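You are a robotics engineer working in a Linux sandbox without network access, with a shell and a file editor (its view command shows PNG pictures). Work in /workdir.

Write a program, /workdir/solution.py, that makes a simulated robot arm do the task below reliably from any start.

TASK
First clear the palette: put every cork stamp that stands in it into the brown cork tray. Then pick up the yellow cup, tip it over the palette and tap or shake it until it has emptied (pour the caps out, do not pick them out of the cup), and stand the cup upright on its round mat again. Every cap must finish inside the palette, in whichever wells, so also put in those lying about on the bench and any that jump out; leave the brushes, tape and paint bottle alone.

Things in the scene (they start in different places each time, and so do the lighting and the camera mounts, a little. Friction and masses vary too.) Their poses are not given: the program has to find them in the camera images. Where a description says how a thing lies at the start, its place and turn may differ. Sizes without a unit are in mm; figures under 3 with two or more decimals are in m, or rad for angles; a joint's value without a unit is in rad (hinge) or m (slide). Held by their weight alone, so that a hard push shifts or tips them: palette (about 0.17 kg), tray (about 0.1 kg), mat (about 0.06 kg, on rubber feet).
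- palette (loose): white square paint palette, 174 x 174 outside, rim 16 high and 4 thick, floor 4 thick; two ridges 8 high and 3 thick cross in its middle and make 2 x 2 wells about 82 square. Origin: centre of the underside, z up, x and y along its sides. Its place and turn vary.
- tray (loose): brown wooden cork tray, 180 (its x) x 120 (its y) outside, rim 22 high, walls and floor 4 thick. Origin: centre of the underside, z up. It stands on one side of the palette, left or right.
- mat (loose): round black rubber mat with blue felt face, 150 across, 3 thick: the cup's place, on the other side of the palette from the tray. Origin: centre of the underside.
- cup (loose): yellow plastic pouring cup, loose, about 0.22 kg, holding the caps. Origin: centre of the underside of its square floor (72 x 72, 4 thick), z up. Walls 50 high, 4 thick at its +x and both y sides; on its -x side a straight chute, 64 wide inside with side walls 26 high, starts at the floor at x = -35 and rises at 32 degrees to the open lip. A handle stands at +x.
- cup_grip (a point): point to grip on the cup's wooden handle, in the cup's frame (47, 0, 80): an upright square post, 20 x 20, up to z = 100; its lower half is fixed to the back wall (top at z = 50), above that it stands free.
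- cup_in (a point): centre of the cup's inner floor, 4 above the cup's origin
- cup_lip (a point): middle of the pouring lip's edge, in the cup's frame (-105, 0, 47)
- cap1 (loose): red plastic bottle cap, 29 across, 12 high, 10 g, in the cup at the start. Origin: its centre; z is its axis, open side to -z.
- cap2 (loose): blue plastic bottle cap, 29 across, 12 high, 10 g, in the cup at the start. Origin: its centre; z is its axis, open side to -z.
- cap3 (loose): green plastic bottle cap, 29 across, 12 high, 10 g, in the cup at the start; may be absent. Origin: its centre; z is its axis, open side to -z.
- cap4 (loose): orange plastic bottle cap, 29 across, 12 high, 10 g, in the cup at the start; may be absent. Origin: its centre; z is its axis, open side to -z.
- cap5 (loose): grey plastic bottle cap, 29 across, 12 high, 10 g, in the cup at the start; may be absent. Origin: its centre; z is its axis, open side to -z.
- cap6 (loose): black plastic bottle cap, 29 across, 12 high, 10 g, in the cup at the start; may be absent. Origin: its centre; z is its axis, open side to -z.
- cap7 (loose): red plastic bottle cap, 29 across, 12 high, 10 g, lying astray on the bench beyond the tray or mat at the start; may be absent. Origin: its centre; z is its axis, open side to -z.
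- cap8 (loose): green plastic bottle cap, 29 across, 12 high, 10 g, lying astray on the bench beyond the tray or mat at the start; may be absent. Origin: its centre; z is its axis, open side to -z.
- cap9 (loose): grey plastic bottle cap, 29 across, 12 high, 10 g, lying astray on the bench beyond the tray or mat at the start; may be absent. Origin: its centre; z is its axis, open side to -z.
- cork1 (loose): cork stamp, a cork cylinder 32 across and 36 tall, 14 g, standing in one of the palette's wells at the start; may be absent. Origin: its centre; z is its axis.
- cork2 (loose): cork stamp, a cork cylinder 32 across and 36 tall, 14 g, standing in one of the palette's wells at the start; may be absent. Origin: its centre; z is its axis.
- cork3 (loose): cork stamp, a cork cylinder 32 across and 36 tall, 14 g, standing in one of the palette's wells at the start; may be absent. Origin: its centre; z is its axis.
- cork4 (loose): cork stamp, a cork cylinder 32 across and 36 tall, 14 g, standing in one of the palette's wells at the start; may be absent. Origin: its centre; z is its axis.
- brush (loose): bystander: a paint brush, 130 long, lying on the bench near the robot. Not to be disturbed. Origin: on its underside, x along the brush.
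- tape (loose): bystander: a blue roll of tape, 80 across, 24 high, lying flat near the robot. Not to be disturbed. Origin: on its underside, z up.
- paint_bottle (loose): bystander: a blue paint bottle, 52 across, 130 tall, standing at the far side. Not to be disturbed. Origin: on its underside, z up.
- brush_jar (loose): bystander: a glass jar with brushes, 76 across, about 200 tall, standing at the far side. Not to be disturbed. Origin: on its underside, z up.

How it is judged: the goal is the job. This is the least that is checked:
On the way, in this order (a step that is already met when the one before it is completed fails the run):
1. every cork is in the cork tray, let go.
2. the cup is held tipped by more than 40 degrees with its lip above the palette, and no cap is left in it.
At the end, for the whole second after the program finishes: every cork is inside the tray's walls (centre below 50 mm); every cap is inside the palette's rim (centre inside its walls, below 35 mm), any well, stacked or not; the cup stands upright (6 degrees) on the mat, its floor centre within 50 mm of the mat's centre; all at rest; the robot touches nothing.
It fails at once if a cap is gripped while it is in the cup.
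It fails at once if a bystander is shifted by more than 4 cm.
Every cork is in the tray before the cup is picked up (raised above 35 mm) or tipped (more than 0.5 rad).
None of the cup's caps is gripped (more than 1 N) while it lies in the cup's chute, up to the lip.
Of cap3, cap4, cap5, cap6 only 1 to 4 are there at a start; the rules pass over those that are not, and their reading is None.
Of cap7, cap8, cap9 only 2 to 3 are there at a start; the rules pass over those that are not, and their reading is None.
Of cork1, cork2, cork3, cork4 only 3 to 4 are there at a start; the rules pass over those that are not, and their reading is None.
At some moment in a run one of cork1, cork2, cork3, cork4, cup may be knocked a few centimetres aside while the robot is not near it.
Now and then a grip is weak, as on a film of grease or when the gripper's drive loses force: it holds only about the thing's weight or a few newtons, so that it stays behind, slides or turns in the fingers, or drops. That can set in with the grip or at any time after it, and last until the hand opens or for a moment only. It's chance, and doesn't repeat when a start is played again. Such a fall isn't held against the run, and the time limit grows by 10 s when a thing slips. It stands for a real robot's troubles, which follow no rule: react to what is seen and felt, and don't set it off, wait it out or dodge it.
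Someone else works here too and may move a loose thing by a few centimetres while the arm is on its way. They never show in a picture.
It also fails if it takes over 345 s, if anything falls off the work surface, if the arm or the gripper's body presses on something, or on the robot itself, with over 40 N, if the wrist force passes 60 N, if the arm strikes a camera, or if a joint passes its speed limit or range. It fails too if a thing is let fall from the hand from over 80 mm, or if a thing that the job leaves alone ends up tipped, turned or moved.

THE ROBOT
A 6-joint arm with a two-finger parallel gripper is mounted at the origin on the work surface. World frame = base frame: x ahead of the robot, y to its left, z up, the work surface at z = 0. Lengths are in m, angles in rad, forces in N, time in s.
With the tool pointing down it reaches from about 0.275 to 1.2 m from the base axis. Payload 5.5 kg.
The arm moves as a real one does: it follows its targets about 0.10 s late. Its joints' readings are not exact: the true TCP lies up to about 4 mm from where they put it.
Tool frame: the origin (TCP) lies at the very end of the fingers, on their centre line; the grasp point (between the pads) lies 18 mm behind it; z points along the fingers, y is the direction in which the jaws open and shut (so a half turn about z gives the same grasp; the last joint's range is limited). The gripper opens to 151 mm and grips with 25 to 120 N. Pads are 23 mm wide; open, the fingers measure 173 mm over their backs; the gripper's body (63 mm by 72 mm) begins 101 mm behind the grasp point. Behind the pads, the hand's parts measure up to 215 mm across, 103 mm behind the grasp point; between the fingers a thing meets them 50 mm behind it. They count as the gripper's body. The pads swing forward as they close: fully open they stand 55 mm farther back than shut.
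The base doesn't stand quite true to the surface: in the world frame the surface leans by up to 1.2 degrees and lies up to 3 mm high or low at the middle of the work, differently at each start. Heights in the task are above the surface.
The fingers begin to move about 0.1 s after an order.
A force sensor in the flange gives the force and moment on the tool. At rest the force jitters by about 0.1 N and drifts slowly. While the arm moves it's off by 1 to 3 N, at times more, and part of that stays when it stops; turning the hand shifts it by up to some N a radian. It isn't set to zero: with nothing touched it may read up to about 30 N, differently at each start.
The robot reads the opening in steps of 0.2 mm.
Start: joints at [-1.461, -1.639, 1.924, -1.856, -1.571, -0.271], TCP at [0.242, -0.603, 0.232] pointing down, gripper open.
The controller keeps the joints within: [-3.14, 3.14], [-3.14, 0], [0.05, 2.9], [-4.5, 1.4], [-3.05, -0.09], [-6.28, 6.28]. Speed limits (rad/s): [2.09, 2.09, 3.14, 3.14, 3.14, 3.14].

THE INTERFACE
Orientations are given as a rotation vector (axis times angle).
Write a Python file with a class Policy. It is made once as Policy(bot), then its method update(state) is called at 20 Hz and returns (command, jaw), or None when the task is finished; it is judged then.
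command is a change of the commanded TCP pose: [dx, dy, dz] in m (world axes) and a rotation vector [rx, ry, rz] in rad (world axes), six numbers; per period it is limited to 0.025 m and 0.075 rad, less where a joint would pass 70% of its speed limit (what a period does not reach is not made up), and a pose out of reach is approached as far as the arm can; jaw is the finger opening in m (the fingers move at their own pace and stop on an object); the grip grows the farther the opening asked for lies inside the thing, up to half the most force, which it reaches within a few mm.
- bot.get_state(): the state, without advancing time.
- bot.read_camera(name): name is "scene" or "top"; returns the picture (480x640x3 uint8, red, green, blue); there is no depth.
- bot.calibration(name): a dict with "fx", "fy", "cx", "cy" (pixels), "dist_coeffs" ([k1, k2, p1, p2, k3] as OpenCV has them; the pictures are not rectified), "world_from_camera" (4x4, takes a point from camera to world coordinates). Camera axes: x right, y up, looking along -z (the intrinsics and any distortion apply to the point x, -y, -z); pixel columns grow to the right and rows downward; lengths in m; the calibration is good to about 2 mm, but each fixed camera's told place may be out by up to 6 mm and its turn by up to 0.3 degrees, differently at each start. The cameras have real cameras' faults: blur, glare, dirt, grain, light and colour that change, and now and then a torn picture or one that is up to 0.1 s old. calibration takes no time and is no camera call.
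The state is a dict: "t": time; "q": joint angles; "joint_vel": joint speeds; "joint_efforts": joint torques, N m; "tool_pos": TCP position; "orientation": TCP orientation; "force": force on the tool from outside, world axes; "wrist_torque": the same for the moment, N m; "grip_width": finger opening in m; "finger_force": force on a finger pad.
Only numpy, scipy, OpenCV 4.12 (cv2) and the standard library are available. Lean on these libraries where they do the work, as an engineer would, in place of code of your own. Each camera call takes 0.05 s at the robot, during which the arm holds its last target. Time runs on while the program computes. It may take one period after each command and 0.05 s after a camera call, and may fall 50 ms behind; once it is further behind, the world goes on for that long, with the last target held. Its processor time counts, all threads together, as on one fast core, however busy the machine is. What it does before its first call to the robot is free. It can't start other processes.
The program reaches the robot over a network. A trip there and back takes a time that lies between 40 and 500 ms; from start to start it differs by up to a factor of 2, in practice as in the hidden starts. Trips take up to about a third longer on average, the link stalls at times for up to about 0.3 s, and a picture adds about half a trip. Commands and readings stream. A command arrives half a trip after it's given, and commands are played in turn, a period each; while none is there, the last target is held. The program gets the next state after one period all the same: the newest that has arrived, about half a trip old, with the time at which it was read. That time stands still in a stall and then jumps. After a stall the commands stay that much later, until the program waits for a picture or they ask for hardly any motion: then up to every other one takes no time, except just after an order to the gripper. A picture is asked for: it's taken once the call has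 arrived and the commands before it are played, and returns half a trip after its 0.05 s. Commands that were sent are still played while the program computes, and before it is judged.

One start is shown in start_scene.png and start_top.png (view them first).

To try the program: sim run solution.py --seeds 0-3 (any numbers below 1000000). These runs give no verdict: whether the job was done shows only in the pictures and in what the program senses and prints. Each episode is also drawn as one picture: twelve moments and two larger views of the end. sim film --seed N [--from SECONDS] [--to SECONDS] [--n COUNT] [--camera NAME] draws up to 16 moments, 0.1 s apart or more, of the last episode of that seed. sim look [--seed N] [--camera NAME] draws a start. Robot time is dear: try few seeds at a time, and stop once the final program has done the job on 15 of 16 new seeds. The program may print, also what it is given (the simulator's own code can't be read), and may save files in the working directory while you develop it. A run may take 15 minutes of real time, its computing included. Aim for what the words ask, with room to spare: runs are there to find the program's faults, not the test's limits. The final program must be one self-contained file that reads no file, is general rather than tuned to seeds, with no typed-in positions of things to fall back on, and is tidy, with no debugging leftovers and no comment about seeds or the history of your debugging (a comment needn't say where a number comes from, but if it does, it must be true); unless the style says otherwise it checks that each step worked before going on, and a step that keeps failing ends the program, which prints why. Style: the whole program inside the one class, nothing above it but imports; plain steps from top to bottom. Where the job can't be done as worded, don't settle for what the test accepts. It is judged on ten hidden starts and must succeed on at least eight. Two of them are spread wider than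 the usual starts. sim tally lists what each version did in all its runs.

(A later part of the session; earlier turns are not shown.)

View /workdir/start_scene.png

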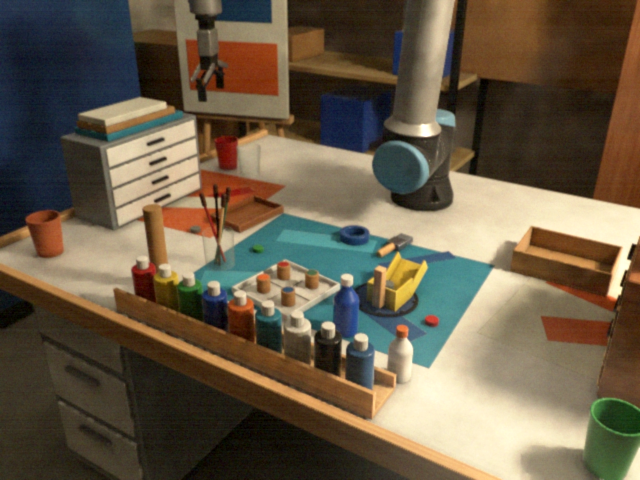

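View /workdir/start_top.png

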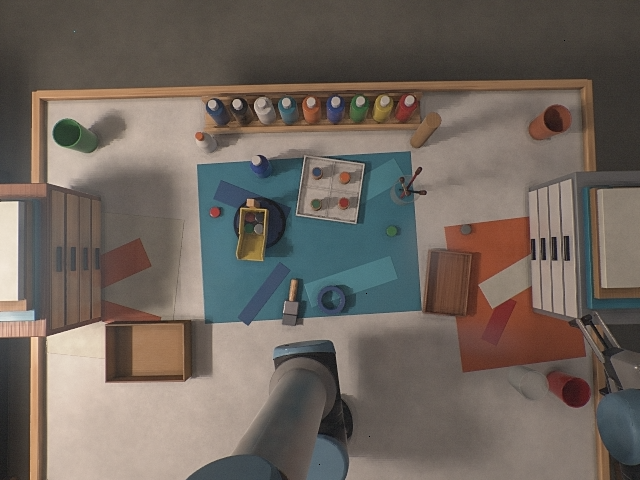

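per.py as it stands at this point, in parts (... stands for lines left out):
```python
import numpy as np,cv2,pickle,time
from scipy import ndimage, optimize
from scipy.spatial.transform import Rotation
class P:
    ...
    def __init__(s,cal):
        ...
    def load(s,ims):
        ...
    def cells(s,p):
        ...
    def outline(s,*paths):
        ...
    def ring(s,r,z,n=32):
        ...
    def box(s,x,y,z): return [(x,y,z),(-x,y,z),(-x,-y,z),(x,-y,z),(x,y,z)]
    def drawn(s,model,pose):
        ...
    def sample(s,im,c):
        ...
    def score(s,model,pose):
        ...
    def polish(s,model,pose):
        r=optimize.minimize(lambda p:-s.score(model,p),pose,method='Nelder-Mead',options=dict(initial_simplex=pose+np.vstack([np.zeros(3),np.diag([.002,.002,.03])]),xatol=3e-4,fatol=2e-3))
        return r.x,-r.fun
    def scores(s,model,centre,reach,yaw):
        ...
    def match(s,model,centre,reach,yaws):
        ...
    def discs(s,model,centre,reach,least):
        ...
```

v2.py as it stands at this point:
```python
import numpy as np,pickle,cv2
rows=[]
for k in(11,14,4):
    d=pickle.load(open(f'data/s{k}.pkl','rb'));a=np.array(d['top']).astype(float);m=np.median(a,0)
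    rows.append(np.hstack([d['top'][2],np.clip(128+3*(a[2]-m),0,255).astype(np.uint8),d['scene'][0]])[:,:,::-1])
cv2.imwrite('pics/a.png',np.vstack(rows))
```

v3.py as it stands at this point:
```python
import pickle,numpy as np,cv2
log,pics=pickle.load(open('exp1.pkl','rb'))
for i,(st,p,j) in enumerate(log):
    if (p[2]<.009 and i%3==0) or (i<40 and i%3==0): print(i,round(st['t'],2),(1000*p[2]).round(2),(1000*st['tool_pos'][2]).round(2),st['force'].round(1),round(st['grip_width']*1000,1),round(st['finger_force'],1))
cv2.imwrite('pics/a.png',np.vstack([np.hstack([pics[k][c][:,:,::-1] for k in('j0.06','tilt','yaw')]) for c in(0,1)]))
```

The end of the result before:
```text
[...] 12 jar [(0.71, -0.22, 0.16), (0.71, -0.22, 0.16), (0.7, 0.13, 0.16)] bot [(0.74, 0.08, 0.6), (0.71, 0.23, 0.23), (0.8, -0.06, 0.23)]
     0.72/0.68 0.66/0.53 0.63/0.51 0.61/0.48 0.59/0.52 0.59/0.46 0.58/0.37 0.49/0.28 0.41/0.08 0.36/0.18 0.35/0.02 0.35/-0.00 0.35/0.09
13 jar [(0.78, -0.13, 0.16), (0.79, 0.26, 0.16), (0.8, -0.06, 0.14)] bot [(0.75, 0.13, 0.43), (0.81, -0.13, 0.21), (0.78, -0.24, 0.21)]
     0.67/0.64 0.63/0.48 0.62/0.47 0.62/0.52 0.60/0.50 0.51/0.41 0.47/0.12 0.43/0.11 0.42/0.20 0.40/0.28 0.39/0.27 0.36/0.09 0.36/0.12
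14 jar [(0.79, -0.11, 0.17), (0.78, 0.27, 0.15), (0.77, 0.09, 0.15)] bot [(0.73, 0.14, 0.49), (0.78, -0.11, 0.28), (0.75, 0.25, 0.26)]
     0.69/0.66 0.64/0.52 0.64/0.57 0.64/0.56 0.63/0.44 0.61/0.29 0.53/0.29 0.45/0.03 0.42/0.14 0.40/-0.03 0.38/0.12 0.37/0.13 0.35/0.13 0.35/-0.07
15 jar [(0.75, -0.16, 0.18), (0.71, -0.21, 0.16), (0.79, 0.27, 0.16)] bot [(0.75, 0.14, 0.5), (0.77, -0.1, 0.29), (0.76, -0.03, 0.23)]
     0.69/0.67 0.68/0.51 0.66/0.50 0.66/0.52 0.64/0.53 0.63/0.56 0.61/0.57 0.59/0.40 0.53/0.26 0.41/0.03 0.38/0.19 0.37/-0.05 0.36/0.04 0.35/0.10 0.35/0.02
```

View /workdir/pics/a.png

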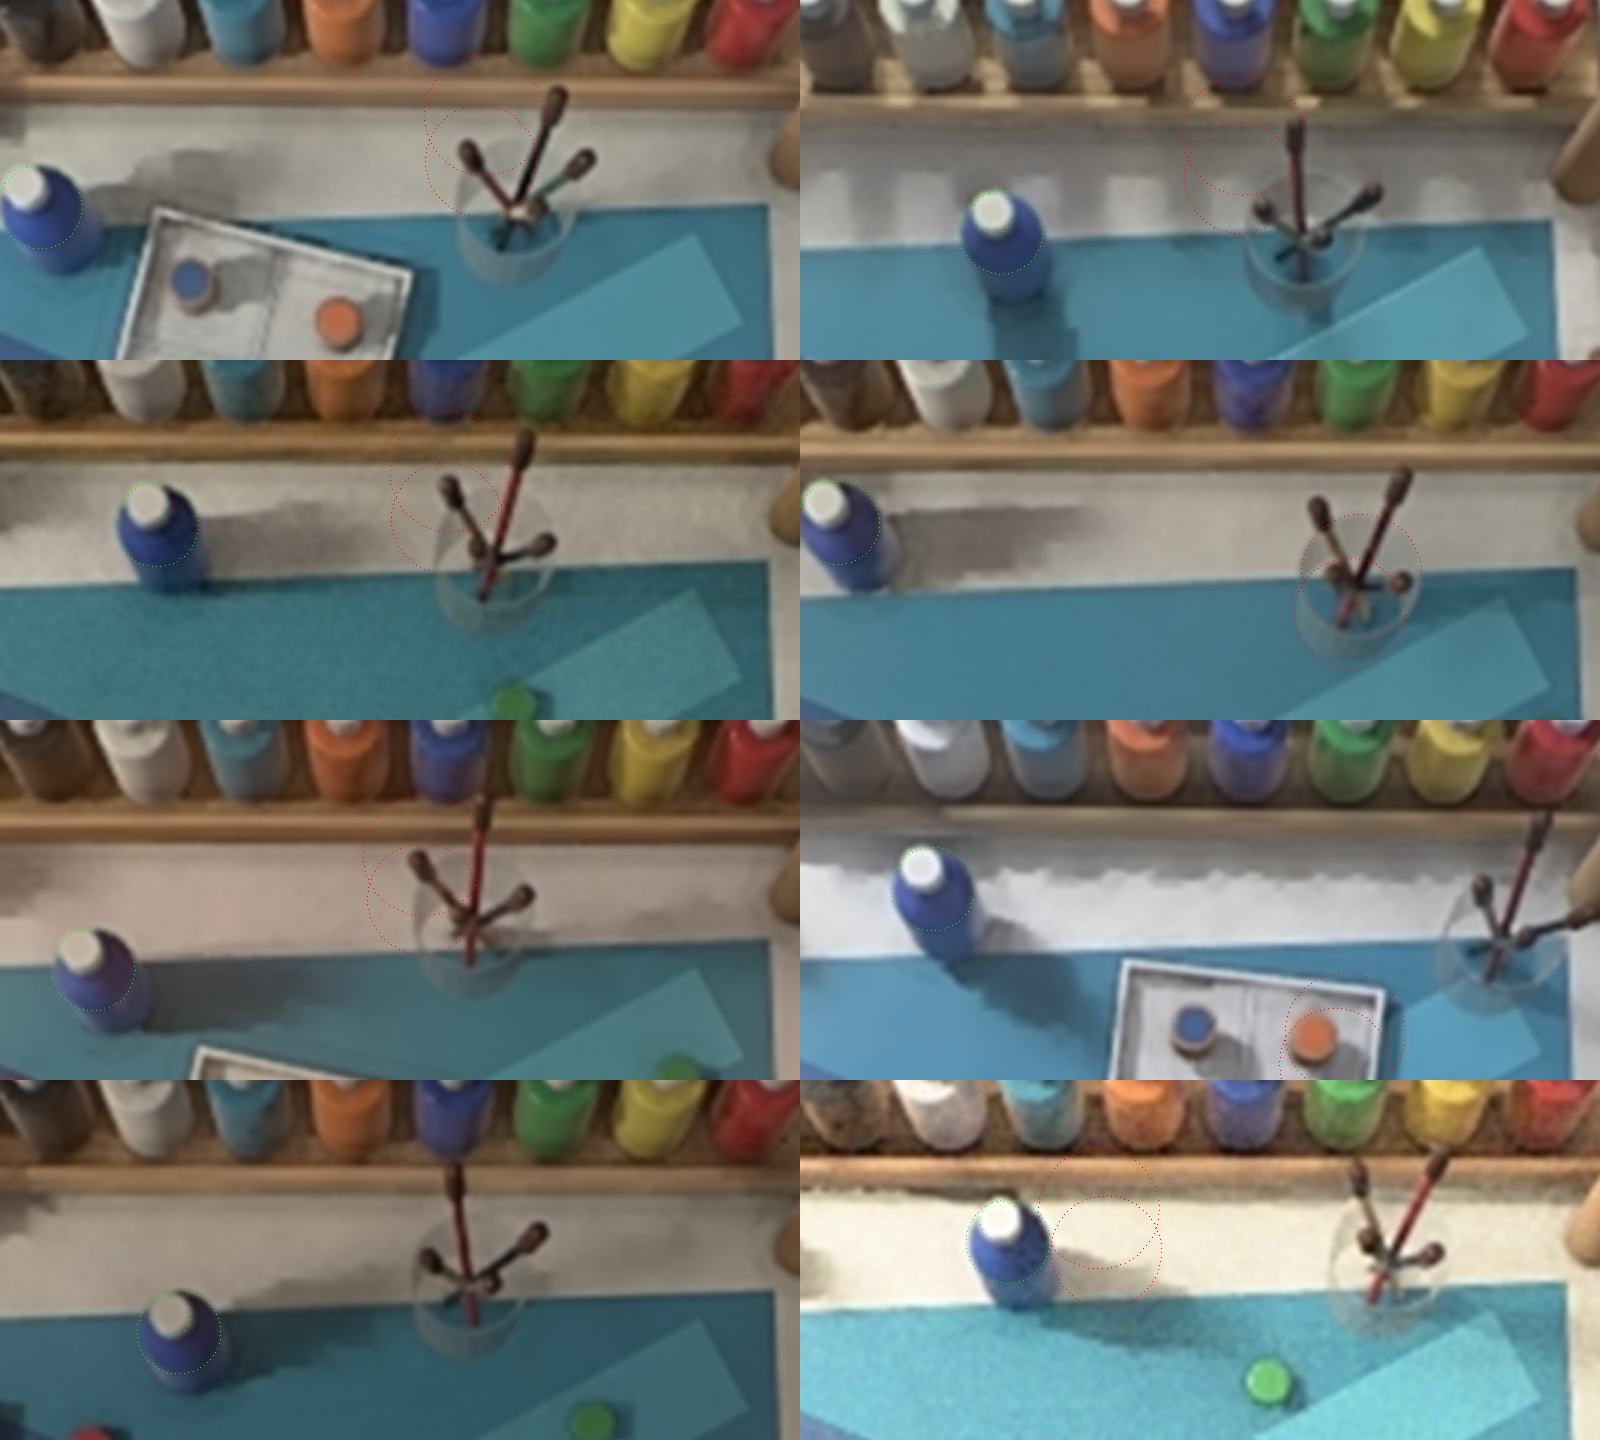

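```bash
cd /workdir; cat > solution.py <<'E'
import cv2
import numpy as np
from scipy import ndimage, optimize
from scipy.spatial.transform import Rotation


class Policy:
    """Corks into the tray, pour the cup into the palette, gather the loose caps.

    The job is a generator that yields one command per period.
    A thing's place is (x, y, yaw) on the map, the top picture rectified onto the bench.
    A hand pose is (x, y, z, yaw, tip, lean): the TCP on the map and above the bench, and the
    ZYX Euler angles of a frame with x along the jaws and z from the fingers to the wrist.
    """

    PERIOD = 0.05
    CELL = 0.002
    MAP_CORNER = np.array([0.10, -0.70])
    MAP_SHAPE = (450, 700)
    WORK_CENTRE = np.array([0.52, 0.0])
    WORK_REACH = np.array([0.32, 0.57])
    LOOK_POINT = (0.18, -0.30, 0.18)  # from here the arm hides nothing of the work area
    TOOL_IN_HAND = Rotation.from_matrix([[0, 1, 0], [1, 0, 0], [0, 0, -1]])

    CORK_WIDTH, CORK_HEIGHT = 0.032, 0.036
    CAP_WIDTH, CAP_HEIGHT = 0.029, 0.012
    FLOOR = 0.004  # of the palette and of the tray
    MAT_HEIGHT = 0.003
    POST_WIDTH, POST_HEIGHT = 0.020, 0.100
    CUP_HOLD = np.array([0.047, 0.0, 0.057])  # the TCP in the cup's frame
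    CUP_LIP = np.array([-0.106, 0.0, 0.044])  # lower edge of the lip
    CUP_HEEL = np.array([-0.036, 0.0, 0.0])  # where the chute leaves the floor

    LEAD = 0.0007  # contact is stiff: a probing target never leads the arm by more than this
    SQUEEZE = 0.001  # a held thing slides in this light grip rather than overloading the wrist

    def __init__(self, bot):
        self.bot = bot
        self.camera = bot.calibration("top")
        self.eye = self.camera["world_from_camera"][:3, 3]
        self.plane = np.zeros(3)  # bench height = plane . (1, x, y)
        self.bias = np.zeros(2)  # map position minus robot position
        self.bias_weight = np.eye(2) / 9
        self.grid = self.MAP_CORNER + self.CELL * np.moveaxis(np.indices(self.MAP_SHAPE), 0, -1)
        self.make_map_lookup()
        self.make_outlines()
        self.corks, self.caps, self.stowed, self.misses = [], [], [], []
        self.poured = False
        self.state = bot.get_state()
        self.jaw = self.state["grip_width"]
        self.target = np.r_[self.state["tool_pos"], self.measured_angles()]
        self.steps = self.job()

    def update(self, state):
        self.state = state
        try:
            return next(self.steps, None)
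        except RuntimeError as error:
            self.report(f"stopped: {error}")
            return None

    def report(self, text):
        print(f"{self.state['t']:5.1f} s  {text}")

    # ---------------------------------------------------------------- the job

    def job(self):
        self.find_things()
        yield from self.measure_bench()
        yield from self.look(first=True)
        for _ in range(3):
            yield from self.clear_corks()
            yield from self.empty_cup()
            yield from self.gather_caps()
            if not self.corks_to_move() and self.cup_on_mat() and self.cup_is_empty():
                self.report(f"done: {len(self.corks)} corks seen in the tray, "
                            f"{len(self.caps)} caps seen in the palette, cup on its mat")
                return
        raise RuntimeError("things do not stay where they are put")

    def measure_bench(self):
        """Touch three bare spots and fit the bench's plane through them."""
        self.jaw = 0.0
        rows, heights = np.empty((0, 3)), np.empty(0)
        prior = np.diag(np.square([0.0022, 0.009, 0.009]))
        for offset in ((0.08, -0.24), (0.08, 0.24), (-0.14, 0.0)):
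            spot = self.bare_spot(self.WORK_CENTRE + offset)
            row = np.r_[1, spot - self.WORK_CENTRE]
            gain = prior @ rows.T @ np.linalg.inv(rows @ prior @ rows.T + 1e-6 * np.eye(len(rows)))
            expected = row @ gain @ heights
            doubt = 3 * np.sqrt(row @ (prior - gain @ rows @ prior) @ row)
            yield from self.travel([*spot, expected + doubt, 0, 0, 0])
            height = yield from self.creep(expected - doubt - 0.004)
            if height is None:
                raise RuntimeError("the bench is not where it should be")
            rows, heights = np.vstack([rows, row]), np.r_[heights, height]
        self.plane = np.linalg.solve(rows + np.r_[0, self.WORK_CENTRE], heights)
        self.make_map_lookup()

    def clear_corks(self):
        for _ in range(9):
            corks = self.corks_to_move()
            if not corks:
                self.stowed = [self.local(self.tray, cork["at"]) for cork in self.corks]
                return
            yield from self.shift(min(corks, key=self.missed))
        raise RuntimeError("a cork will not go into the tray")

    def empty_cup(self):
        """Pour until the cup is seen empty, and leave it standing on the mat."""
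        for _ in range(5):
            emptied = self.poured and self.cup_is_empty()
            if emptied and self.cup_on_mat():
                return
            self.before = self.colours
            if (yield from self.take_cup()):
                if not emptied:
                    yield from self.pour()
                yield from self.stand_cup()
            yield from self.look()
        raise RuntimeError("the cup will not empty or will not stand on its mat")

    def gather_caps(self):
        for _ in range(12):
            caps = [cap for cap in self.caps if not self.inside(self.palette, cap["at"], 0.081)]
            if not caps:
                return
            cap = min(caps, key=self.missed)
            if self.missed(cap) >= 4:
                break
            yield from self.shift(cap)
        raise RuntimeError("a cap will not go into the palette")

    # ---------------------------------------------------------------- corks and caps

    def corks_to_move(self):
        return [cork for cork in self.corks if not self.in_tray(cork["at"])]

    def missed(self, piece):
        return sum(np.linalg.norm(piece["at"] - at) < 0.015 for at in self.misses)

    def shift(self, piece):
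        """Carry one cork to the tray or one cap to the palette, then look at the result."""
        self.corks = [other for other in self.corks if other is not piece]
        self.caps = [other for other in self.caps if other is not piece]
        self.jaw = 0.058
        grasp = self.choose_grasp(piece)
        width = yield from self.take(grasp, piece["top"], piece["width"])
        if width is None:
            self.report(f"no hold on the {piece['kind']}, looking again")
            self.misses.append(piece["at"])
            yield from self.look()
            return
        is_cork = width > (self.CORK_WIDTH + self.CAP_WIDTH) / 2 - 0.0003
        drop = self.choose_drop(is_cork, grasp, grasp[2] - piece["base"])
        load = np.array([[0, 0, piece["base"] - grasp[2] + 0.012, 0.018]])
        yield from self.travel(drop + [0, 0, 0.022, 0, 0, 0], load, speed=0.25)
        if self.holding():
            yield from self.lower(drop[2])
        delivered = self.holding()
        self.report(f"{'cork' if is_cork else 'cap'} {'delivered' if delivered else 'slipped out'}")
        yield from self.release(width + 0.012)
        if delivered and is_cork:
            self.stowed.append(self.local(self.tray, drop[:2]))
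        yield from self.look()
        if delivered and is_cork and piece["yaw"] is None:
            self.learn_bias(grasp, drop)

    def choose_grasp(self, piece):
        """The pose that keeps the hand clearest of other things, its fingers over bare ground."""
        yaws = np.radians(np.arange(-180, 180, 10.0))
        if piece["yaw"] is not None:
            yaws = piece["yaw"] + np.pi / 2 * np.arange(-2, 2)
        poses = np.array([[*piece["at"], piece["hold"] + 0.0115 * abs(np.sin(lean)), yaw, 0, lean]
                          for yaw in yaws for lean in (0, 0.2, -0.2, 0.4, -0.4)])
        room = np.min([self.clearance(poses + [0, 0, up, 0, 0, 0]) for up in (0, 0.04)], axis=0)
        jaws = 0.034 * np.c_[np.cos(poses[:, 3]), np.sin(poses[:, 3])]
        clutter = sum(self.sample(self.clutter, self.cells(poses[:, :2] + side * jaws, 0.01))
                      for side in (-1, 1))
        merit = (np.minimum(room, 0.014) - 0.008 * clutter - 0.015 * abs(poses[:, 5])
                 - 0.0005 * abs(poses[:, 3])
                 + 0.003 * np.cos(2 * poses[:, 3] - np.pi / 2 * self.missed(piece))
                 * (self.missed(piece) > 0))
        grasp = poses[merit.argmax()]
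        grasp[2] -= self.setback(piece["width"])
        return grasp

    def choose_drop(self, is_cork, grasp, hang):
        """A free place near the middle of the tray or of a palette well."""
        if is_cork:
            place, height = self.tray, self.FLOOR + hang + 0.002
            spots = np.mgrid[-60:61:10, -20:21:10].reshape(2, -1).T / 1000
            off_centre = np.linalg.norm(spots * [1, 2], axis=1)
        else:
            place, height = self.palette, 0.019 + hang
            spots = np.mgrid[-56:57:8, -56:57:8].reshape(2, -1).T / 1000
            off_centre = np.linalg.norm(abs(spots) - 0.035, axis=1) + 0.3 * abs(spots).max(axis=1)
        yaws = place[2] + np.pi / 2 * np.arange(-2, 3)
        poses = np.array([[*at, height, yaw, 0, grasp[5]]
                          for yaw in yaws for at in self.placed(place, spots)])
        room = self.clearance(poses, jaw=0.046)
        for other in self.corks + self.caps:
            room = np.minimum(room, np.linalg.norm(poses[:, :2] - other["at"], axis=1) - 0.030)
        turn = abs(abs(poses[:, 3] - grasp[3]) - np.pi / 2 * is_cork)
        merit = np.minimum(room, 0.012) - 0.1 * np.tile(off_centre, len(yaws)) - 0.002 * turn
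        return poses[merit.argmax()]

    def learn_bias(self, grasp, drop):
        """Correct the camera-to-robot offset from where a cork is seen after being set down.

        The jaws centre the cork along their own axis only, so the part of the offset across
        them at the grasp is carried along to the drop.
        """
        errors = [cork["at"] - drop[:2] for cork in self.corks]
        error = min(errors, key=np.linalg.norm, default=np.ones(2))
        if np.linalg.norm(error) < 0.018:
            across = [np.array([-np.sin(pose[3]), np.cos(pose[3])]) for pose in (drop, grasp)]
            effect = np.eye(2) - np.outer(*across)
            self.bias_weight += effect.T @ effect
            self.bias = self.bias + np.linalg.solve(self.bias_weight, effect.T @ error)

    # ---------------------------------------------------------------- the cup

    def cup_on_mat(self):
        return np.linalg.norm(self.cup[:2] - self.mat[:2]) < 0.025

    def hand_for_cup(self, point, at, yaw, tilt=0.0):
        """The hand pose that brings a point of the held cup to a given position."""
        turn = Rotation.from_euler("ZY", [yaw, -tilt])
        return np.r_[at + turn.apply(self.CUP_HOLD - point), yaw, -tilt, 0]

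    def take_cup(self):
        """Grip the handle front and back, so that the cup's weight cannot swivel it."""
        self.jaw = 0.056
        grasp = self.hand_for_cup(np.zeros(3), [*self.cup[:2], self.MAT_HEIGHT], self.cup[2])
        width = yield from self.take(grasp, self.MAT_HEIGHT + self.POST_HEIGHT, self.POST_WIDTH)
        if width is None:
            self.report("no hold on the cup, looking again")
            return False
        self.stand_yaw = self.cup[2]
        self.cup = None
        return True

    def pouring_pose(self, yaw, degrees, back=0.022, height=0.025):
        """Lip `back` short of the palette's centre, the cup's lowest edge at `height`."""
        tilt = np.radians(degrees)
        lip_over_heel = (self.CUP_LIP - self.CUP_HEEL) @ [np.sin(tilt), 0, np.cos(tilt)]
        lip = self.palette[:2] + back * np.array([np.cos(yaw), np.sin(yaw)])
        return self.hand_for_cup(self.CUP_LIP, [*lip, height + max(lip_over_heel, 0)], yaw, tilt)

    def choose_pouring_yaw(self):
        """The direction that leaves most room to the things around and to the joints' limits."""
        def merit(yaw):
            poses = np.array([self.pouring_pose(yaw, degrees, 0.03, 0.032)
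                              for degrees in range(0, 81, 10)])
            q, wrist_reach = self.joints(poses)
            ease = min((q[:, 3] + 4.4).min(), (2.8 - q[:, 2]).min(),
                       1.15 - abs(q[:, 4] + np.pi / 2).max(), 3 * (wrist_reach.min() - 0.22))
            room = self.clearance(poses, self.cup_balls, tall_only=True).min()
            return min(ease, 0.2) / 5 + min(room, 0.03) - 0.003 * abs(yaw - self.pose[3])
        return max(np.radians(np.arange(-150, 151, 5.0)), key=merit)

    def pour(self):
        yaw = self.choose_pouring_yaw()
        yield from self.travel(self.pouring_pose(yaw, 0, height=0.035), self.cup_balls, speed=0.2)
        tipping = [self.pouring_pose(yaw, degrees) for degrees in range(10, 46, 5)]
        if not (yield from self.carry(self.trajectory(tipping, 0.15, 0.6))):
            return
        # Tip on slowly while shaking, and draw the lip back and up from the caps already out.
        shares = np.linspace(0, 1, 130)
        poses = np.array([self.pouring_pose(yaw, 45 + 33 * min(1.2 * share, 1),
                                            0.022 + 0.016 * share, 0.025 + 0.012 * share ** 3)
                          for share in shares])
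        shake = 0.004 * np.sin(2 * np.pi * np.arange(len(shares)) / 5)
        poses[:, :2] += np.outer(shake, [np.cos(yaw), np.sin(yaw)])
        if not (yield from self.carry(poses)):
            return
        yield from self.settle()
        self.poured = self.poured or self.holding()
        self.report("cup tipped and shaken")
        righting = [self.pouring_pose(yaw, degrees, 0.038, 0.042) for degrees in range(70, -1, -10)]
        yield from self.carry(self.trajectory(righting, 0.2, 0.8))

    def carry(self, poses):
        """Follow the poses for as long as the cup is felt in the fingers."""
        for pose in poses:
            if not self.holding():
                return False
            yield self.command(pose)
        return True

    def stand_cup(self):
        if self.holding():
            stand = self.hand_for_cup(np.zeros(3), [*self.mat[:2], self.MAT_HEIGHT], self.stand_yaw)
            yield from self.travel(stand + [0, 0, 0.025, 0, 0, 0], self.cup_balls, speed=0.2)
            yield from self.lower(stand[2])
        self.report("cup set down" if self.holding() else "cup slipped out")
        yield from self.release(0.056)
        upwards = 0.06 * Rotation.from_euler("ZYX", self.pose[3:]).apply([0, 0, 1])
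        yield from self.follow(self.trajectory([self.pose + np.r_[upwards, 0, 0, 0]]))

    # ---------------------------------------------------------------- gripping

    @staticmethod
    def setback(opening):
        """How far the fingertips stand behind the TCP at an opening."""
        return 0.08 - np.sqrt(0.08 ** 2 - (opening / 2) ** 2)

    def take(self, grasp, top, width):
        """Come down around a thing and grip it. Returns its width, or None if that failed.

        The fingertips creep past the level of its top in case it has been moved under them.
        """
        level = top - self.setback(self.jaw) + 0.0115 * abs(np.sin(grasp[5]))
        yield from self.travel(np.r_[grasp[:2], level + 0.0025, grasp[3:]])
        if (yield from self.creep(max(level - 0.0015, grasp[2]))) is not None:
            return None
        yield from self.follow(self.trajectory([grasp], 0.06))
        opening, self.jaw = self.jaw, width - 0.008
        yield from self.await_fingers()
        found = self.state["grip_width"]
        if self.holding() and abs(found - width) < 0.007:
            self.jaw = found - self.SQUEEZE
            return found
        yield from self.release(opening)
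        return None

    def holding(self):
        return self.state["grip_width"] > self.jaw + 0.0004 or self.state["finger_force"] > 0.5

    def release(self, opening):
        self.jaw = opening
        yield from self.await_fingers()

    def await_fingers(self):
        """Wait until the fingers have reached the opening asked for or stopped on something."""
        start = self.state["t"]
        while self.state["t"] < start + 2.5:
            width, then = self.state["grip_width"], self.state["t"]
            while self.state["t"] < then + 0.09:
                yield self.command(self.pose)
            now = self.state["grip_width"]
            blocked = now > self.jaw and self.state["finger_force"] > 5 and abs(now - width) < 3e-4
            if blocked or abs(now - self.jaw) < 0.001:
                return

    # ---------------------------------------------------------------- moving

    def to_robot(self, pose):
        xy = pose[:2] - self.bias
        return np.r_[xy, pose[2] + self.plane @ np.r_[1, xy], pose[3:]]

    def to_map(self, pose):
        return np.r_[pose[:2] + self.bias, pose[2] - self.plane @ np.r_[1, pose[:2]], pose[3:]]

    @property
    def pose(self):
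        return self.to_map(self.target)

    def measured_angles(self):
        hand = Rotation.from_rotvec(self.state["orientation"]) * self.TOOL_IN_HAND.inv()
        return hand.as_euler("ZYX")

    def command(self, pose):
        old, self.target = self.target, self.to_robot(pose)
        turn = (Rotation.from_euler("ZYX", self.target[3:])
                * Rotation.from_euler("ZYX", old[3:]).inv())
        return np.r_[self.target[:3] - old[:3], turn.as_rotvec()], self.jaw

    def follow(self, poses):
        for pose in poses:
            yield self.command(pose)

    def settle(self):
        """Wait for the arm to arrive; if it has fallen short, carry on from where it is."""
        start = self.state["t"]
        while np.linalg.norm(self.state["tool_pos"] - self.target[:3]) > 0.0005:
            if self.state["t"] > start + 2.0:
                change = (self.measured_angles() - self.target[3:] + np.pi) % (2 * np.pi) - np.pi
                self.target = np.r_[self.state["tool_pos"], self.target[3:] + change]
                return
            yield self.command(self.pose)

    def creep(self, depth):
        """Feel the way down to `depth`. Returns the height of a touch, or None without one."""
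        yield from self.settle()
        rest, start = self.state["force"][2], self.state["t"]
        while True:
            pose, height = self.pose, self.to_map(self.state["tool_pos"])[2]
            if self.state["finger_force"] > 1.0 or self.state["force"][2] > rest + 4.0:
                yield self.command(np.r_[pose[:2], height + 0.003, pose[3:]])
                return height
            if height < depth or self.state["t"] > start + 25:
                return None
            pose[2] = min(pose[2], height - self.LEAD)
            yield self.command(pose)

    def lower(self, height):
        """Set the held thing down slowly, stopping early if it meets something."""
        rest = self.state["force"][2]
        for pose in self.trajectory([np.r_[self.pose[:2], height, self.pose[3:]]], 0.04):
            if self.state["force"][2] > rest + 8.0:
                break
            yield self.command(pose)
        yield from self.follow([self.pose] * 3)

    def trajectory(self, waypoints, speed=0.35, turn_rate=1.3):
        """One pose per period through the waypoints, smoothed and within the joints' speeds."""
        corners = [self.pose, *waypoints]
        path = np.vstack([np.linspace(a, b, 15) for a, b in zip(corners, corners[1:])])
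        steps = np.diff(path, axis=0)
        joint_steps = abs(np.diff(self.joints(path)[0], axis=0)) / [1.2, 1.2, 1.8, 1.8, 1.8, 1.8]
        durations = np.max([np.linalg.norm(steps[:, :3], axis=1) / speed, abs(steps[:, 2]) / 0.17,
                            np.linalg.norm(steps[:, 3:], axis=1) / turn_rate,
                            joint_steps.max(axis=1)], axis=0)
        times = np.r_[0, np.cumsum(durations + 1e-9)]
        ticks = np.arange(-2, times[-1] / self.PERIOD + 4) * self.PERIOD
        poses = np.column_stack([np.interp(ticks, times, column) for column in path.T])
        return ndimage.convolve1d(poses, np.array([1, 2, 3, 3, 3, 2, 1]) / 15, 0, mode="nearest")

    def travel(self, goal, load=None, speed=0.35):
        """Up, across and down to the goal by the lowest route that clears everything."""
        start, goal = self.pose, np.array(goal, float)
        hang = 0.0 if load is None else -(load[:, 2] - load[:, 3]).min()
        routes = []
        for rise, pull in ((0, 0), (0.02, 0), (0, 0.08), (0.04, 0), (0.02, 0.16), (0.08, 0),
                           (0.04, 0.24), (0.09, 0.16), (0.19, 0)):
            across = np.linspace(start, goal, 7)
            across[:, 2] = np.maximum(across[:, 2], 0.035 + hang + rise)
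            across[0, 2] = max(across[0, 2], start[2] + 0.025 * (start[2] < 0.15))
            across[-1, 2] = max(across[-1, 2], goal[2] + 0.025 * (load is None))
            radius = np.linalg.norm(across[1:-1, :2], axis=1, keepdims=True)
            across[1:-1, :2] *= np.maximum(radius - pull, 0.34) / radius
            poses = self.trajectory([*across, goal], speed)
            under_way = np.min([np.linalg.norm(poses[:, :2] - end[:2], axis=1)
                                + 0.1 * abs(poses[:, 3] - end[3]) for end in (start, goal)], 0)
            room = self.clearance(poses, load) + np.maximum(0.03 - under_way, 0)
            routes.append((room.min(), poses))
            if room.min() > 0.012:
                break
        yield from self.follow(max(routes, key=lambda route: route[0])[1])

    @staticmethod
    def joints(poses):
        """Joint angles for hand poses (the last roughly), and the forearm's reach from the base."""
        shoulder, upper, fore, offset, wrist, tool = 0.1807, 0.6127, 0.5716, 0.1742, 0.1199, 0.399
        up = Rotation.from_euler("ZYX", poses[:, 3:]).apply([0, 0, 1])
        x, y, z = (poses[:, :3] + tool * up).T
        reach = np.sqrt(np.maximum(x * x + y * y - offset ** 2, 1e-6))
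        q1 = np.arctan2(y, x) - np.arctan2(offset, reach)
        pitch = np.arctan2(-up[:, 0] * np.cos(q1) - up[:, 1] * np.sin(q1), up[:, 2])
        reach, z = reach - wrist * np.cos(pitch), z - shoulder - wrist * np.sin(pitch)
        q3 = np.arccos(np.clip((reach ** 2 + z ** 2 - upper ** 2 - fore ** 2) / (2 * upper * fore),
                               -1, 1))
        q2 = -np.arctan2(z, reach) - np.arctan2(fore * np.sin(q3), upper + fore * np.cos(q3))
        q5 = -np.arccos(up[:, 0] * np.sin(q1) - up[:, 1] * np.cos(q1))
        q4 = -np.pi / 2 - pitch - q2 - q3
        return np.c_[q1, q2, q3, q4, q5, q1 - poses[:, 3] - np.pi / 2], reach

    def obstacles(self):
        """Everything known on the bench, as upright cylinders (x, y, radius, height)."""
        posts = [[*self.bottle[:2], 0.027, 0.132], [*self.jar, 0.042, 0.11]]
        posts += [[*piece["at"], piece["width"] / 2, piece["top"]]
                  for piece in self.corks + self.caps]
        for place, outline in ((self.palette, self.palette_outline), (self.tray, self.tray_outline)):
            rim = outline[::3, 0]
            posts += [[*at, 0.003, rim[0, 2]] for at in self.placed(place, rim[:, :2] * 0.98)]
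        if self.cup is not None:
            parts = np.array([[0.047, 0, 0.015, 0.104], [0, 0, 0.051, 0.054],
                              [-0.05, 0, 0.04, 0.06], [-0.085, 0, 0.044, 0.073]])
            posts += list(np.c_[self.placed(self.cup, parts[:, :2]), parts[:, 2:]])
        return np.array(posts)

    def clearance(self, poses, load=None, jaw=None, tall_only=False):
        """For each pose, the least gap from the hand and its load, as balls, to any obstacle."""
        half = (self.jaw if jaw is None else jaw) / 2
        back = self.setback(2 * half)
        balls = [[side * (half + 0.005), y, back + z, 0.006] for side in (-1, 1)
                 for y in (-0.006, 0.006) for z in (0.005, 0.022)]
        balls += [[side * (half + 0.011), 0, z, 0.019] for side in (-1, 1) for z in (0.058, 0.09)]
        balls += [[0, 0, z, 0.042] for z in (0.145, 0.185, 0.225, 0.265)]
        balls += [[0, 0, z, 0.062] for z in (0.33, 0.40)]
        balls = np.array(balls if load is None else balls + list(load))
        turns = Rotation.from_euler("ZYX", poses[:, 3:]).as_matrix()
        x, y, z = np.einsum("pij,bj->ipb", turns, balls[:, :3]) + poses.T[:3, :, None]
        posts = self.obstacles()
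        near = np.hypot(posts[:, 0] - x.mean(1, keepdims=True), posts[:, 1] - y.mean(1, keepdims=True))
        posts = posts[(near.min(axis=0) < 0.35) & (posts[:, 3] > 0.03 * tall_only)]
        aside = np.hypot(x[..., None] - posts[:, 0], y[..., None] - posts[:, 1]) - posts[:, 2]
        above = z[..., None] - posts[:, 3]
        gaps = np.where((aside > 0) & (above > 0), np.hypot(aside, above), np.maximum(aside, above))
        # The brushes fan out above the jar, and the work area is fenced in by furniture.
        fan = np.interp(z, [0.08, 0.19], [0.036, 0.06])
        brushes = np.maximum(np.hypot(x - self.jar[0], y - self.jar[1]) - fan, z - 0.21)
        far, side = self.WORK_CENTRE + self.WORK_REACH
        fence = np.minimum(np.maximum(far - 0.02 - x, z - 0.2), np.maximum(side + 0.02 - abs(y), z - 0.35))
        return (np.min([gaps.min(axis=2, initial=1), brushes, fence], axis=0) - balls[:, 3]).min(axis=1)

    # ---------------------------------------------------------------- finding things

    def find_things(self):
        self.take_picture(2)
        self.palette = self.tray = self.cup = self.mat = None
        self.locate_containers()
        far_side = self.WORK_CENTRE + [0.23, 0]
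        self.bottle = self.match(self.bottle_outline, far_side, (0.08, 0.27), [0])[0]
        # The glass hardly shows; the jar is where the thin dark brush handles cross.
        thin = cv2.morphologyEx(self.colours[..., 1], cv2.MORPH_BLACKHAT, np.ones((9, 9), np.uint8))
        thin *= ~self.inside(self.palette, self.grid, 0.097) & ~self.in_tray(self.grid, 0.02)
        thin *= np.linalg.norm(self.grid - self.bottle[:2], axis=2) > 0.06
        thin *= (abs(self.grid - far_side) < (0.085, 0.28)).all(axis=2)
        crossing = cv2.GaussianBlur(np.minimum(thin, 0.5), (0, 0), 9)
        self.jar = self.raised(self.grid.reshape(-1, 2)[crossing.argmax()], 0.08)
        self.before = self.colours
        self.locate_pieces()

    def look(self, first=False):
        yield from self.travel([*self.LOOK_POINT, 0, 0, 0])
        yield from self.follow([self.pose] * 2)
        self.take_picture(3 if first else 2)
        if first:
            self.before = self.colours
        self.locate_containers()
        self.locate_pieces()

    def locate_containers(self):
        whole = np.radians(np.arange(-180, 180, 4.0))
        self.palette = self.track("palette", self.palette_outline, self.palette, 0.45,
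                                  lambda: (self.WORK_CENTRE, (0.24, 0.32), whole[34:57]))
        self.tray = self.track("tray", self.tray_outline, self.tray, 0.36,
                               lambda: (self.WORK_CENTRE, (0.26, 0.5), whole[23:68]))
        floor = self.inside(self.palette, self.grid, 0.08)
        self.tints = self.chroma(self.colours - np.percentile(self.colours[floor], 70, axis=0))
        self.cup = self.track("cup", self.cup_outline, self.cup, 0.36,
                              lambda: (self.yellowest_spot(), 0.08, whole))
        self.mat = self.track("mat", self.mat_outline, self.mat, 0.25,
                              lambda: (self.cup[:2], 0.12, [0]))

    def track(self, name, outline, place, least, wide_search):
        """Find a thing where it was last seen, or failing that in a wider search."""
        if place is not None:
            found, score = self.match(outline, place[:2], 0.05, place[2] + np.linspace(-0.2, 0.2, 5))
            if score > least:
                return found
        found, score = self.match(outline, *wide_search())
        if score < 0.75 * least:
            raise RuntimeError(f"cannot see the {name}")
        return found

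    def yellowest_spot(self):
        red, green, blue = np.moveaxis(self.tints, 2, 0)
        yellow = np.clip(green - blue - 2.5 * abs(red - green - 0.08), 0, 0.5)
        yellow *= (abs(self.grid - self.WORK_CENTRE) < self.WORK_REACH).all(axis=2)
        return self.raised(self.grid.reshape(-1, 2)[cv2.blur(yellow, (45, 45)).argmax()], 0.03)

    def cup_is_empty(self):
        """True if nothing but yellow shows through the cup's mouth and on its chute."""
        x, y = np.mgrid[-0.09:0.0261:0.002, -0.024:0.0241:0.002]
        spots = self.placed(self.cup, np.c_[x.ravel(), y.ravel()])
        heights = np.interp(x.ravel(), [-0.105, -0.035, -0.03], [0.052, 0.03, 0.045])
        red, green, blue = self.sample(self.tints, self.cells(spots, heights[:, None])).T
        foreign = (green - blue < 0.25) | (abs(red - green - 0.08) > 0.3)
        self.foreign = ndimage.uniform_filter(foreign.reshape(x.shape) * 1.0, 6, mode="constant").max()
        return self.foreign < 0.6

    def locate_pieces(self):
        """Find corks and caps: round outlines, and patches of a colour that was not there."""
        change = self.colours - self.before
        coarse = ndimage.median_filter(change[::8, ::8], (7, 7, 1))
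        change = cv2.blur(change - cv2.resize(coarse, self.MAP_SHAPE[::-1]), (3, 3))
        stain = np.linalg.norm(self.chroma(change), axis=2)
        floor = self.inside(self.palette, self.grid, 0.081)
        stain[self.inside(self.palette, self.grid, 0.092)] = 0
        stain[floor] = np.linalg.norm(self.tints[floor], axis=1)
        novelty = cv2.blur(stain + 0.3 * abs(change.mean(axis=2)), (7, 7))
        stain_around = cv2.blur(stain, (9, 9))
        self.corks, self.caps = [], []
        for at, score, weakest in self.find_discs():
            cell = self.cells(at, self.CAP_HEIGHT)
            plain = score > 0.47 and weakest > 0.27
            new = score > 0.36 and weakest > 0.1 and self.sample(novelty, cell)[0] > 0.12
            seen = self.MAP_CORNER + self.CELL * cell
            if self.inside(self.palette, at, 0.085):
                if self.sample(stain_around, cell)[0] > 0.09 or (self.poured and score > 0.4):
                    self.add_piece(not self.poured, seen, self.FLOOR)
            elif self.in_tray(at):
                if score > 0.36 and weakest > 0.15:
                    spot = self.local(self.tray, self.raised(seen, 0.04))
                    known = any(np.linalg.norm(spot - other) < 0.02 for other in self.stowed)
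                    if known or not self.poured or plain:
                        self.add_piece(known or not self.poured, seen, self.FLOOR)
            elif (plain or new) and not self.hidden(seen, strict=not new):
                self.add_piece(new and not self.poured, seen, 0.0)
        labels = ndimage.label(ndimage.binary_opening(stain > 0.16, np.ones((4, 4))))[0]
        for label, box in enumerate(ndimage.find_objects(labels), 1):
            patch = self.grid[box][labels[box] == label]
            self.add_lying_piece(patch)

    def add_lying_piece(self, patch):
        """Take a patch of new colour for a cork or cap on its side, if it has such an outline."""
        seen = patch.mean(axis=0)
        in_palette = self.inside(self.palette, seen, 0.083)
        if (not 50 < len(patch) < 500 or self.hidden(seen) or self.in_tray(seen, 0.015)
                or (in_palette and self.poured)
                or (abs(seen - self.WORK_CENTRE) > self.WORK_REACH).any()
                or any(np.linalg.norm(seen - piece["seen"]) < 0.026
                       for piece in self.corks + self.caps)):
            return
        outline = self.edge_on_cap_outline if self.poured else self.lying_cork_outline
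        place, score = self.match(outline, self.raised(seen, 0.016), 0.01,
                                  np.radians(np.arange(-90, 90, 10.0)))
        if score > 0.33:
            base = self.FLOOR * in_palette
            piece = dict(kind="cap" if self.poured else "cork", at=place[:2], seen=seen,
                         yaw=place[2], base=base, hold=base + 0.010,
                         top=base + (self.CAP_WIDTH if self.poured else self.CORK_WIDTH),
                         width=self.CAP_WIDTH if self.poured else self.CORK_WIDTH)
            (self.caps if self.poured else self.corks).append(piece)

    def add_piece(self, is_cork, seen, base):
        """Note an upright cork or a flat cap; `hold` is the height for the fingertips."""
        if any(np.linalg.norm(seen - piece["seen"]) < 0.022 for piece in self.corks + self.caps):
            return
        top = base + (self.CORK_HEIGHT if is_cork else self.CAP_HEIGHT)
        piece = dict(kind="cork" if is_cork else "cap", at=self.raised(seen, top), seen=seen,
                     yaw=None, base=base, top=top, hold=base + (0.017 if is_cork else 0.003),
                     width=self.CORK_WIDTH if is_cork else self.CAP_WIDTH)
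        (self.corks if is_cork else self.caps).append(piece)

    def hidden(self, seen, strict=False):
        """True if this spot of the map shows part of the cup, the bottle or the jar."""
        handle = self.placed(self.cup, self.CUP_HOLD[:2])
        for at, radius, heights in ((handle, 0.02, (0.05, 0.1)), (self.bottle[:2], 0.028, (0, 0.13)),
                                    (self.jar, 0.04, (0, 0.1, 0.2) if strict else (0,))):
            if any(np.linalg.norm(self.raised(seen, z) - at) < radius for z in heights):
                return True
        return any((abs(self.local(self.cup, self.raised(seen, z)) + [0.034, 0]) < (0.074, 0.04)).all()
                   for z in (0.015, 0.045))

    def bare_spot(self, wanted):
        """The nearest spot that is clear of every edge in the picture and open from above."""
        blank = ndimage.distance_transform_edt(self.clutter < 0.22) * self.CELL
        free = (blank > 0.012) & ~self.inside(self.palette, self.grid, 0.13)
        free &= ~self.in_tray(self.grid, 0.045)
        free &= np.linalg.norm(self.grid - self.mat[:2], axis=2) > 0.11
        free &= np.linalg.norm(self.grid, axis=2) > 0.38
        spots = self.grid[::5, ::5][free[::5, ::5]]
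        spots = spots[np.argsort(np.linalg.norm(spots - wanted, axis=1))[:300]]
        room = self.clearance(np.c_[spots, np.zeros((len(spots), 4))])
        return spots[np.minimum(room, 0.04).argmax()]

    def inside(self, place, at, half):
        return (abs(self.local(place, at)) < half).all(axis=-1)

    def in_tray(self, at, beyond=-0.008):
        return self.inside(self.tray, at, np.array([0.09, 0.06]) + beyond)

    @staticmethod
    def placed(place, points):
        cos, sin = np.cos(place[2]), np.sin(place[2])
        return points @ np.array([[cos, sin], [-sin, cos]]) + place[:2]

    @staticmethod
    def local(place, points):
        cos, sin = np.cos(place[2]), np.sin(place[2])
        return (points - place[:2]) @ np.array([[cos, -sin], [sin, cos]])

    # ---------------------------------------------------------------- pictures

    def make_map_lookup(self):
        """For each cell of the map, its pixel in the top picture."""
        camera = self.camera
        points = np.dstack([self.grid, self.plane[0] + self.grid @ self.plane[1:]])
        points = (points - self.eye) @ camera["world_from_camera"][:3, :3] * [1, -1, -1]
        matrix = np.array([[camera["fx"], 0, camera["cx"]], [0, camera["fy"], camera["cy"]], [0, 0, 1]])
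        pixels = cv2.projectPoints(points.reshape(-1, 3), np.zeros(3), np.zeros(3), matrix,
                                   np.asarray(camera["dist_coeffs"]))[0]
        self.pixels = np.float32(pixels.reshape(*self.MAP_SHAPE, 2))

    def make_outlines(self):
        """The edges of each thing as short segments in its own frame; paths are in mm."""
        def outline(*paths):
            segments = []
            for path in paths:
                for a, b in zip(np.array(path), np.array(path)[1:]):
                    points = np.linspace(a, b, 1 + max(1, round(np.linalg.norm(b - a) / 3)))
                    segments += zip(points, points[1:])
            return np.array(segments) / 1000

        def ring(radius, z, count):
            return [(radius * np.cos(a), radius * np.sin(a), z)
                    for a in np.linspace(0, 2 * np.pi, count + 1)]

        def box(x, y, z, shift=0):
            return [(shift + i * x, j * y, z) for i, j in ((1, 1), (-1, 1), (-1, -1), (1, -1), (1, 1))]

        self.palette_outline = outline(box(87, 87, 16))
        self.tray_outline = outline(box(90, 60, 22))
        self.mat_outline = outline(ring(75, 3, 60))
        self.bottle_outline = outline(ring(12, 130, 20), ring(26, 85, 30))
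        self.disc_outline = outline(ring(14.5, 12, 32))
        self.lying_cork_outline = outline(box(18, 16, 18))
        self.edge_on_cap_outline = outline(box(14.5, 6, 18))
        self.cup_outline = outline(
            [(-36, 36, 53), (36, 36, 53), (36, -36, 53), (-36, -36, 53)],
            [(-36, 36, 29), (-91, 36, 72), (-105, 36, 50), (-105, -36, 50), (-91, -36, 72), (-36, -36, 29)],
            box(10, 10, 103, shift=47))
        balls = [[x, y, z, 0.012] for y in (-0.026, 0, 0.026) for x, z in (
            (0.026, 0.012), (0, 0.012), (-0.03, 0.012), (-0.06, 0.03), (-0.095, 0.052), (0.026, 0.04))]
        self.cup_balls = np.array(balls + [[0.047, 0, 0.014, 0.014]]) - np.r_[self.CUP_HOLD, 0]

    def take_picture(self, frames):
        """Make the map's log colours and its edges, each edge a vector at twice its angle."""
        picture = np.mean([self.bot.read_camera("top") for _ in range(frames)], 0, dtype=np.float32)
        picture = cv2.GaussianBlur(cv2.remap(picture, self.pixels, None, cv2.INTER_CUBIC), (0, 0), 0.8)
        self.colours = np.log(np.clip(picture, 0, 255) + 20)
        vivid = self.colours + self.chroma(self.colours)
        gx, gy = cv2.Sobel(vivid, -1, 0, 1, scale=1 / 8), cv2.Sobel(vivid, -1, 1, 0, scale=1 / 8)
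        xx, yy, xy = (gx * gx).sum(axis=2), (gy * gy).sum(axis=2), (gx * gy).sum(axis=2)
        energy = xx + yy
        noise = 0.004 + 3 * np.median(energy)
        scale = energy + noise + 0.5 * cv2.GaussianBlur(energy, (0, 0), 2)
        self.edges = np.dstack([xx - yy, 2 * xy]) / scale[..., None]
        self.clutter = cv2.blur(energy / (energy + 2 * noise), (9, 9))

    @staticmethod
    def chroma(colours):
        return colours - colours.mean(axis=-1, keepdims=True)

    def cells(self, at, height):
        """The map cell in which a point at this height shows."""
        seen = self.eye[:2] + (at - self.eye[:2]) * self.eye[2] / (self.eye[2] - height)
        return (seen - self.MAP_CORNER) / self.CELL

    def raised(self, seen, height):
        """Where a point at this height is, given where it shows on the map."""
        return seen + (self.eye[:2] - seen) * height / self.eye[2]

    @staticmethod
    def sample(image, cells):
        where = np.float32(np.reshape(cells, (1, -1, 2))[..., ::-1]).copy()
        return cv2.remap(image, where, None, cv2.INTER_LINEAR)[0]

    def drawn(self, outline, place):
        """The cells of an outline's segments, and the edge vectors to be expected there."""
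        ends = self.cells(self.placed(place, outline[..., :2]), outline[..., 2:])
        dx, dy = (ends[:, 1] - ends[:, 0]).T
        angle = 2 * np.arctan2(dx, -dy)
        return ends.mean(axis=1), np.c_[np.cos(angle), np.sin(angle)]

    def agreement(self, outline, place):
        cells, expected = self.drawn(outline, place)
        return (self.sample(self.edges, cells) * expected).sum(axis=1)

    def polish(self, outline, place):
        simplex = place + np.vstack([np.zeros(3), np.diag([0.002, 0.002, 0.03])])
        best = optimize.minimize(lambda p: -self.agreement(outline, p).mean(), place,
                                 method="Nelder-Mead",
                                 options=dict(initial_simplex=simplex, xatol=1e-3, fatol=2e-3))
        return best.x, -best.fun

    def slide(self, outline, centre, reach, yaw):
        """Scores of an outline slid about a centre, and a function from their index to a place."""
        cells, expected = self.drawn(outline, np.r_[centre, yaw])
        cells = np.rint(cells).astype(int)
        corner = cells.min(axis=0)
        template = np.zeros((*(cells.max(axis=0) - corner + 1), 2), np.float32)
        np.add.at(template, tuple((cells - corner).T), expected / len(cells))
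        margin = np.rint(np.broadcast_to(reach, 2) / self.CELL).astype(int)
        crop = np.c_[np.eye(2), (margin - corner)[::-1]]
        window = cv2.warpAffine(self.edges, crop, (template.shape[:2] + 2 * margin)[::-1],
                                flags=cv2.INTER_NEAREST)
        step = self.CELL * (1 - outline[..., 2].mean() / self.eye[2])
        return (cv2.matchTemplate(window, template, cv2.TM_CCORR),
                lambda index: np.r_[centre + (index - margin) * step, yaw])

    def match(self, outline, centre, reach, yaws):
        """The best place for an outline, and its score."""
        found = []
        for yaw in yaws:
            scores, place = self.slide(outline, centre, reach, yaw)
            found.append((scores.max(), place(np.unravel_index(scores.argmax(), scores.shape))))
        found.sort(key=lambda item: -item[0])
        return max((self.polish(outline, place) for _, place in found[:2]), key=lambda item: item[1])

    def find_discs(self):
        """Round outlines of a cap's size, best first: position, score, weakest quarter's score."""
        scores, place = self.slide(self.disc_outline, self.WORK_CENTRE, self.WORK_REACH, 0)
        discs = []
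        for index in np.argwhere((scores > 0.29) & (scores == ndimage.maximum_filter(scores, 13))):
            found, score = self.polish(self.disc_outline, place(index))
            quarters = ndimage.uniform_filter1d(self.agreement(self.disc_outline, found), 8, mode="wrap")
            discs.append((found[:2], score, quarters.min()))
        return sorted(discs, key=lambda disc: -disc[1])
E
cat > off.py <<'E'
import pickle,sys,time,cv2,numpy as np
from solution import Policy
np.set_printoptions(legacy='1.25',precision=3,suppress=True)
class Bot:
    def __init__(s,d): s.d=d;s.i=0
    def calibration(s,n): return s.d['cal'][n]
    def get_state(s): return s.d['state']
    def read_camera(s,n): s.i+=1; return s.d[n][s.i%len(s.d[n])]
def draw(p,k=2,extra=()):
    v=cv2.resize(np.clip(np.exp(p.colours)-20,0,255)[:,:,::-1].astype(np.uint8),None,fx=k,fy=k)
    for m,x,col in[(p.palette_outline,p.palette,(0,0,255)),(p.tray_outline,p.tray,(0,255,0)),(p.cup_outline,p.cup,(255,0,255)),(p.mat_outline,p.mat,(0,255,255)),(p.bottle_outline,p.bottle,(0,255,0))]:
        if x is not None:
          for i,j in p.drawn(m,x)[0]: cv2.circle(v,(int(k*(j+.5)),int(k*(i+.5))),0,col)
    def c(xy,r,col,t=1):
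        i,j=(xy-p.MAP_CORNER)/p.CELL; cv2.circle(v,(int(k*(j+.5)),int(k*(i+.5))),int(r/p.CELL*k),col,t)
    c(p.jar,.038,(0,0,255))
    for q in p.corks: c(q['seen'],.021,(0,0,255) if q['yaw'] is None else (255,0,255),2)
    for q in p.caps: c(q['seen'],.021,(0,255,255) if q['yaw'] is None else (255,0,255),2)
    for e in extra: c(e,.006,(0,0,0),-1)
    return v[int(50*k):int(385*k),int(70*k):int(630*k)][::-1,::-1].copy()
if __name__=='__main__':
  tiles=[]
  for k in range(16):
    p=Policy(Bot(pickle.load(open(f'data/s{k}.pkl','rb'))));t=time.process_time();p.find_things();t1=time.process_time();p.jaw=0
    sp=[p.bare_spot(p.WORK_CENTRE+o) for o in((0.08, -0.24), (0.08, 0.24), (-0.14, 0.0))]
    t2=time.process_time();p.take_picture(2);p.locate_containers();p.locate_pieces();t3=time.process_time()
    tiles.append(draw(p,1.1,sp)); p.jaw=.058; g=[p.choose_grasp({**c}) for c in p.caps];t4=time.process_time()
    e=p.cup_is_empty(); p.cup=None;p.jaw=.02;p.target[3]=0; y=p.choose_pouring_yaw(); P=np.array([p.pouring_pose(y,d) for d in(0,40,78)])
    print(k,len(p.corks),len(p.caps),e,round(p.foreign,2),'lean',[x[5] for x in g],'pal',p.palette,'pour',round(np.degrees(y)),p.joints(P)[0][-1,2:5],p.joints(P)[1][-1].round(2),p.clearance(P,p.cup_balls,tall_only=True).min().round(3),np.diff([t,t1,t2,t3,t4,time.process_time()]).round(1))
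  cv2.imwrite('pics/a.png',np.vstack([np.hstack(tiles[i:i+4]) for i in(0,4,8,12)]))
  log,pics=pickle.load(open('exp1.pkl','rb'));p.state=pics['tilt'][2];print(p.state['q'],p.joints(np.r_[p.state['tool_pos'],p.measured_angles()][None]))
E
python3 off.py
```

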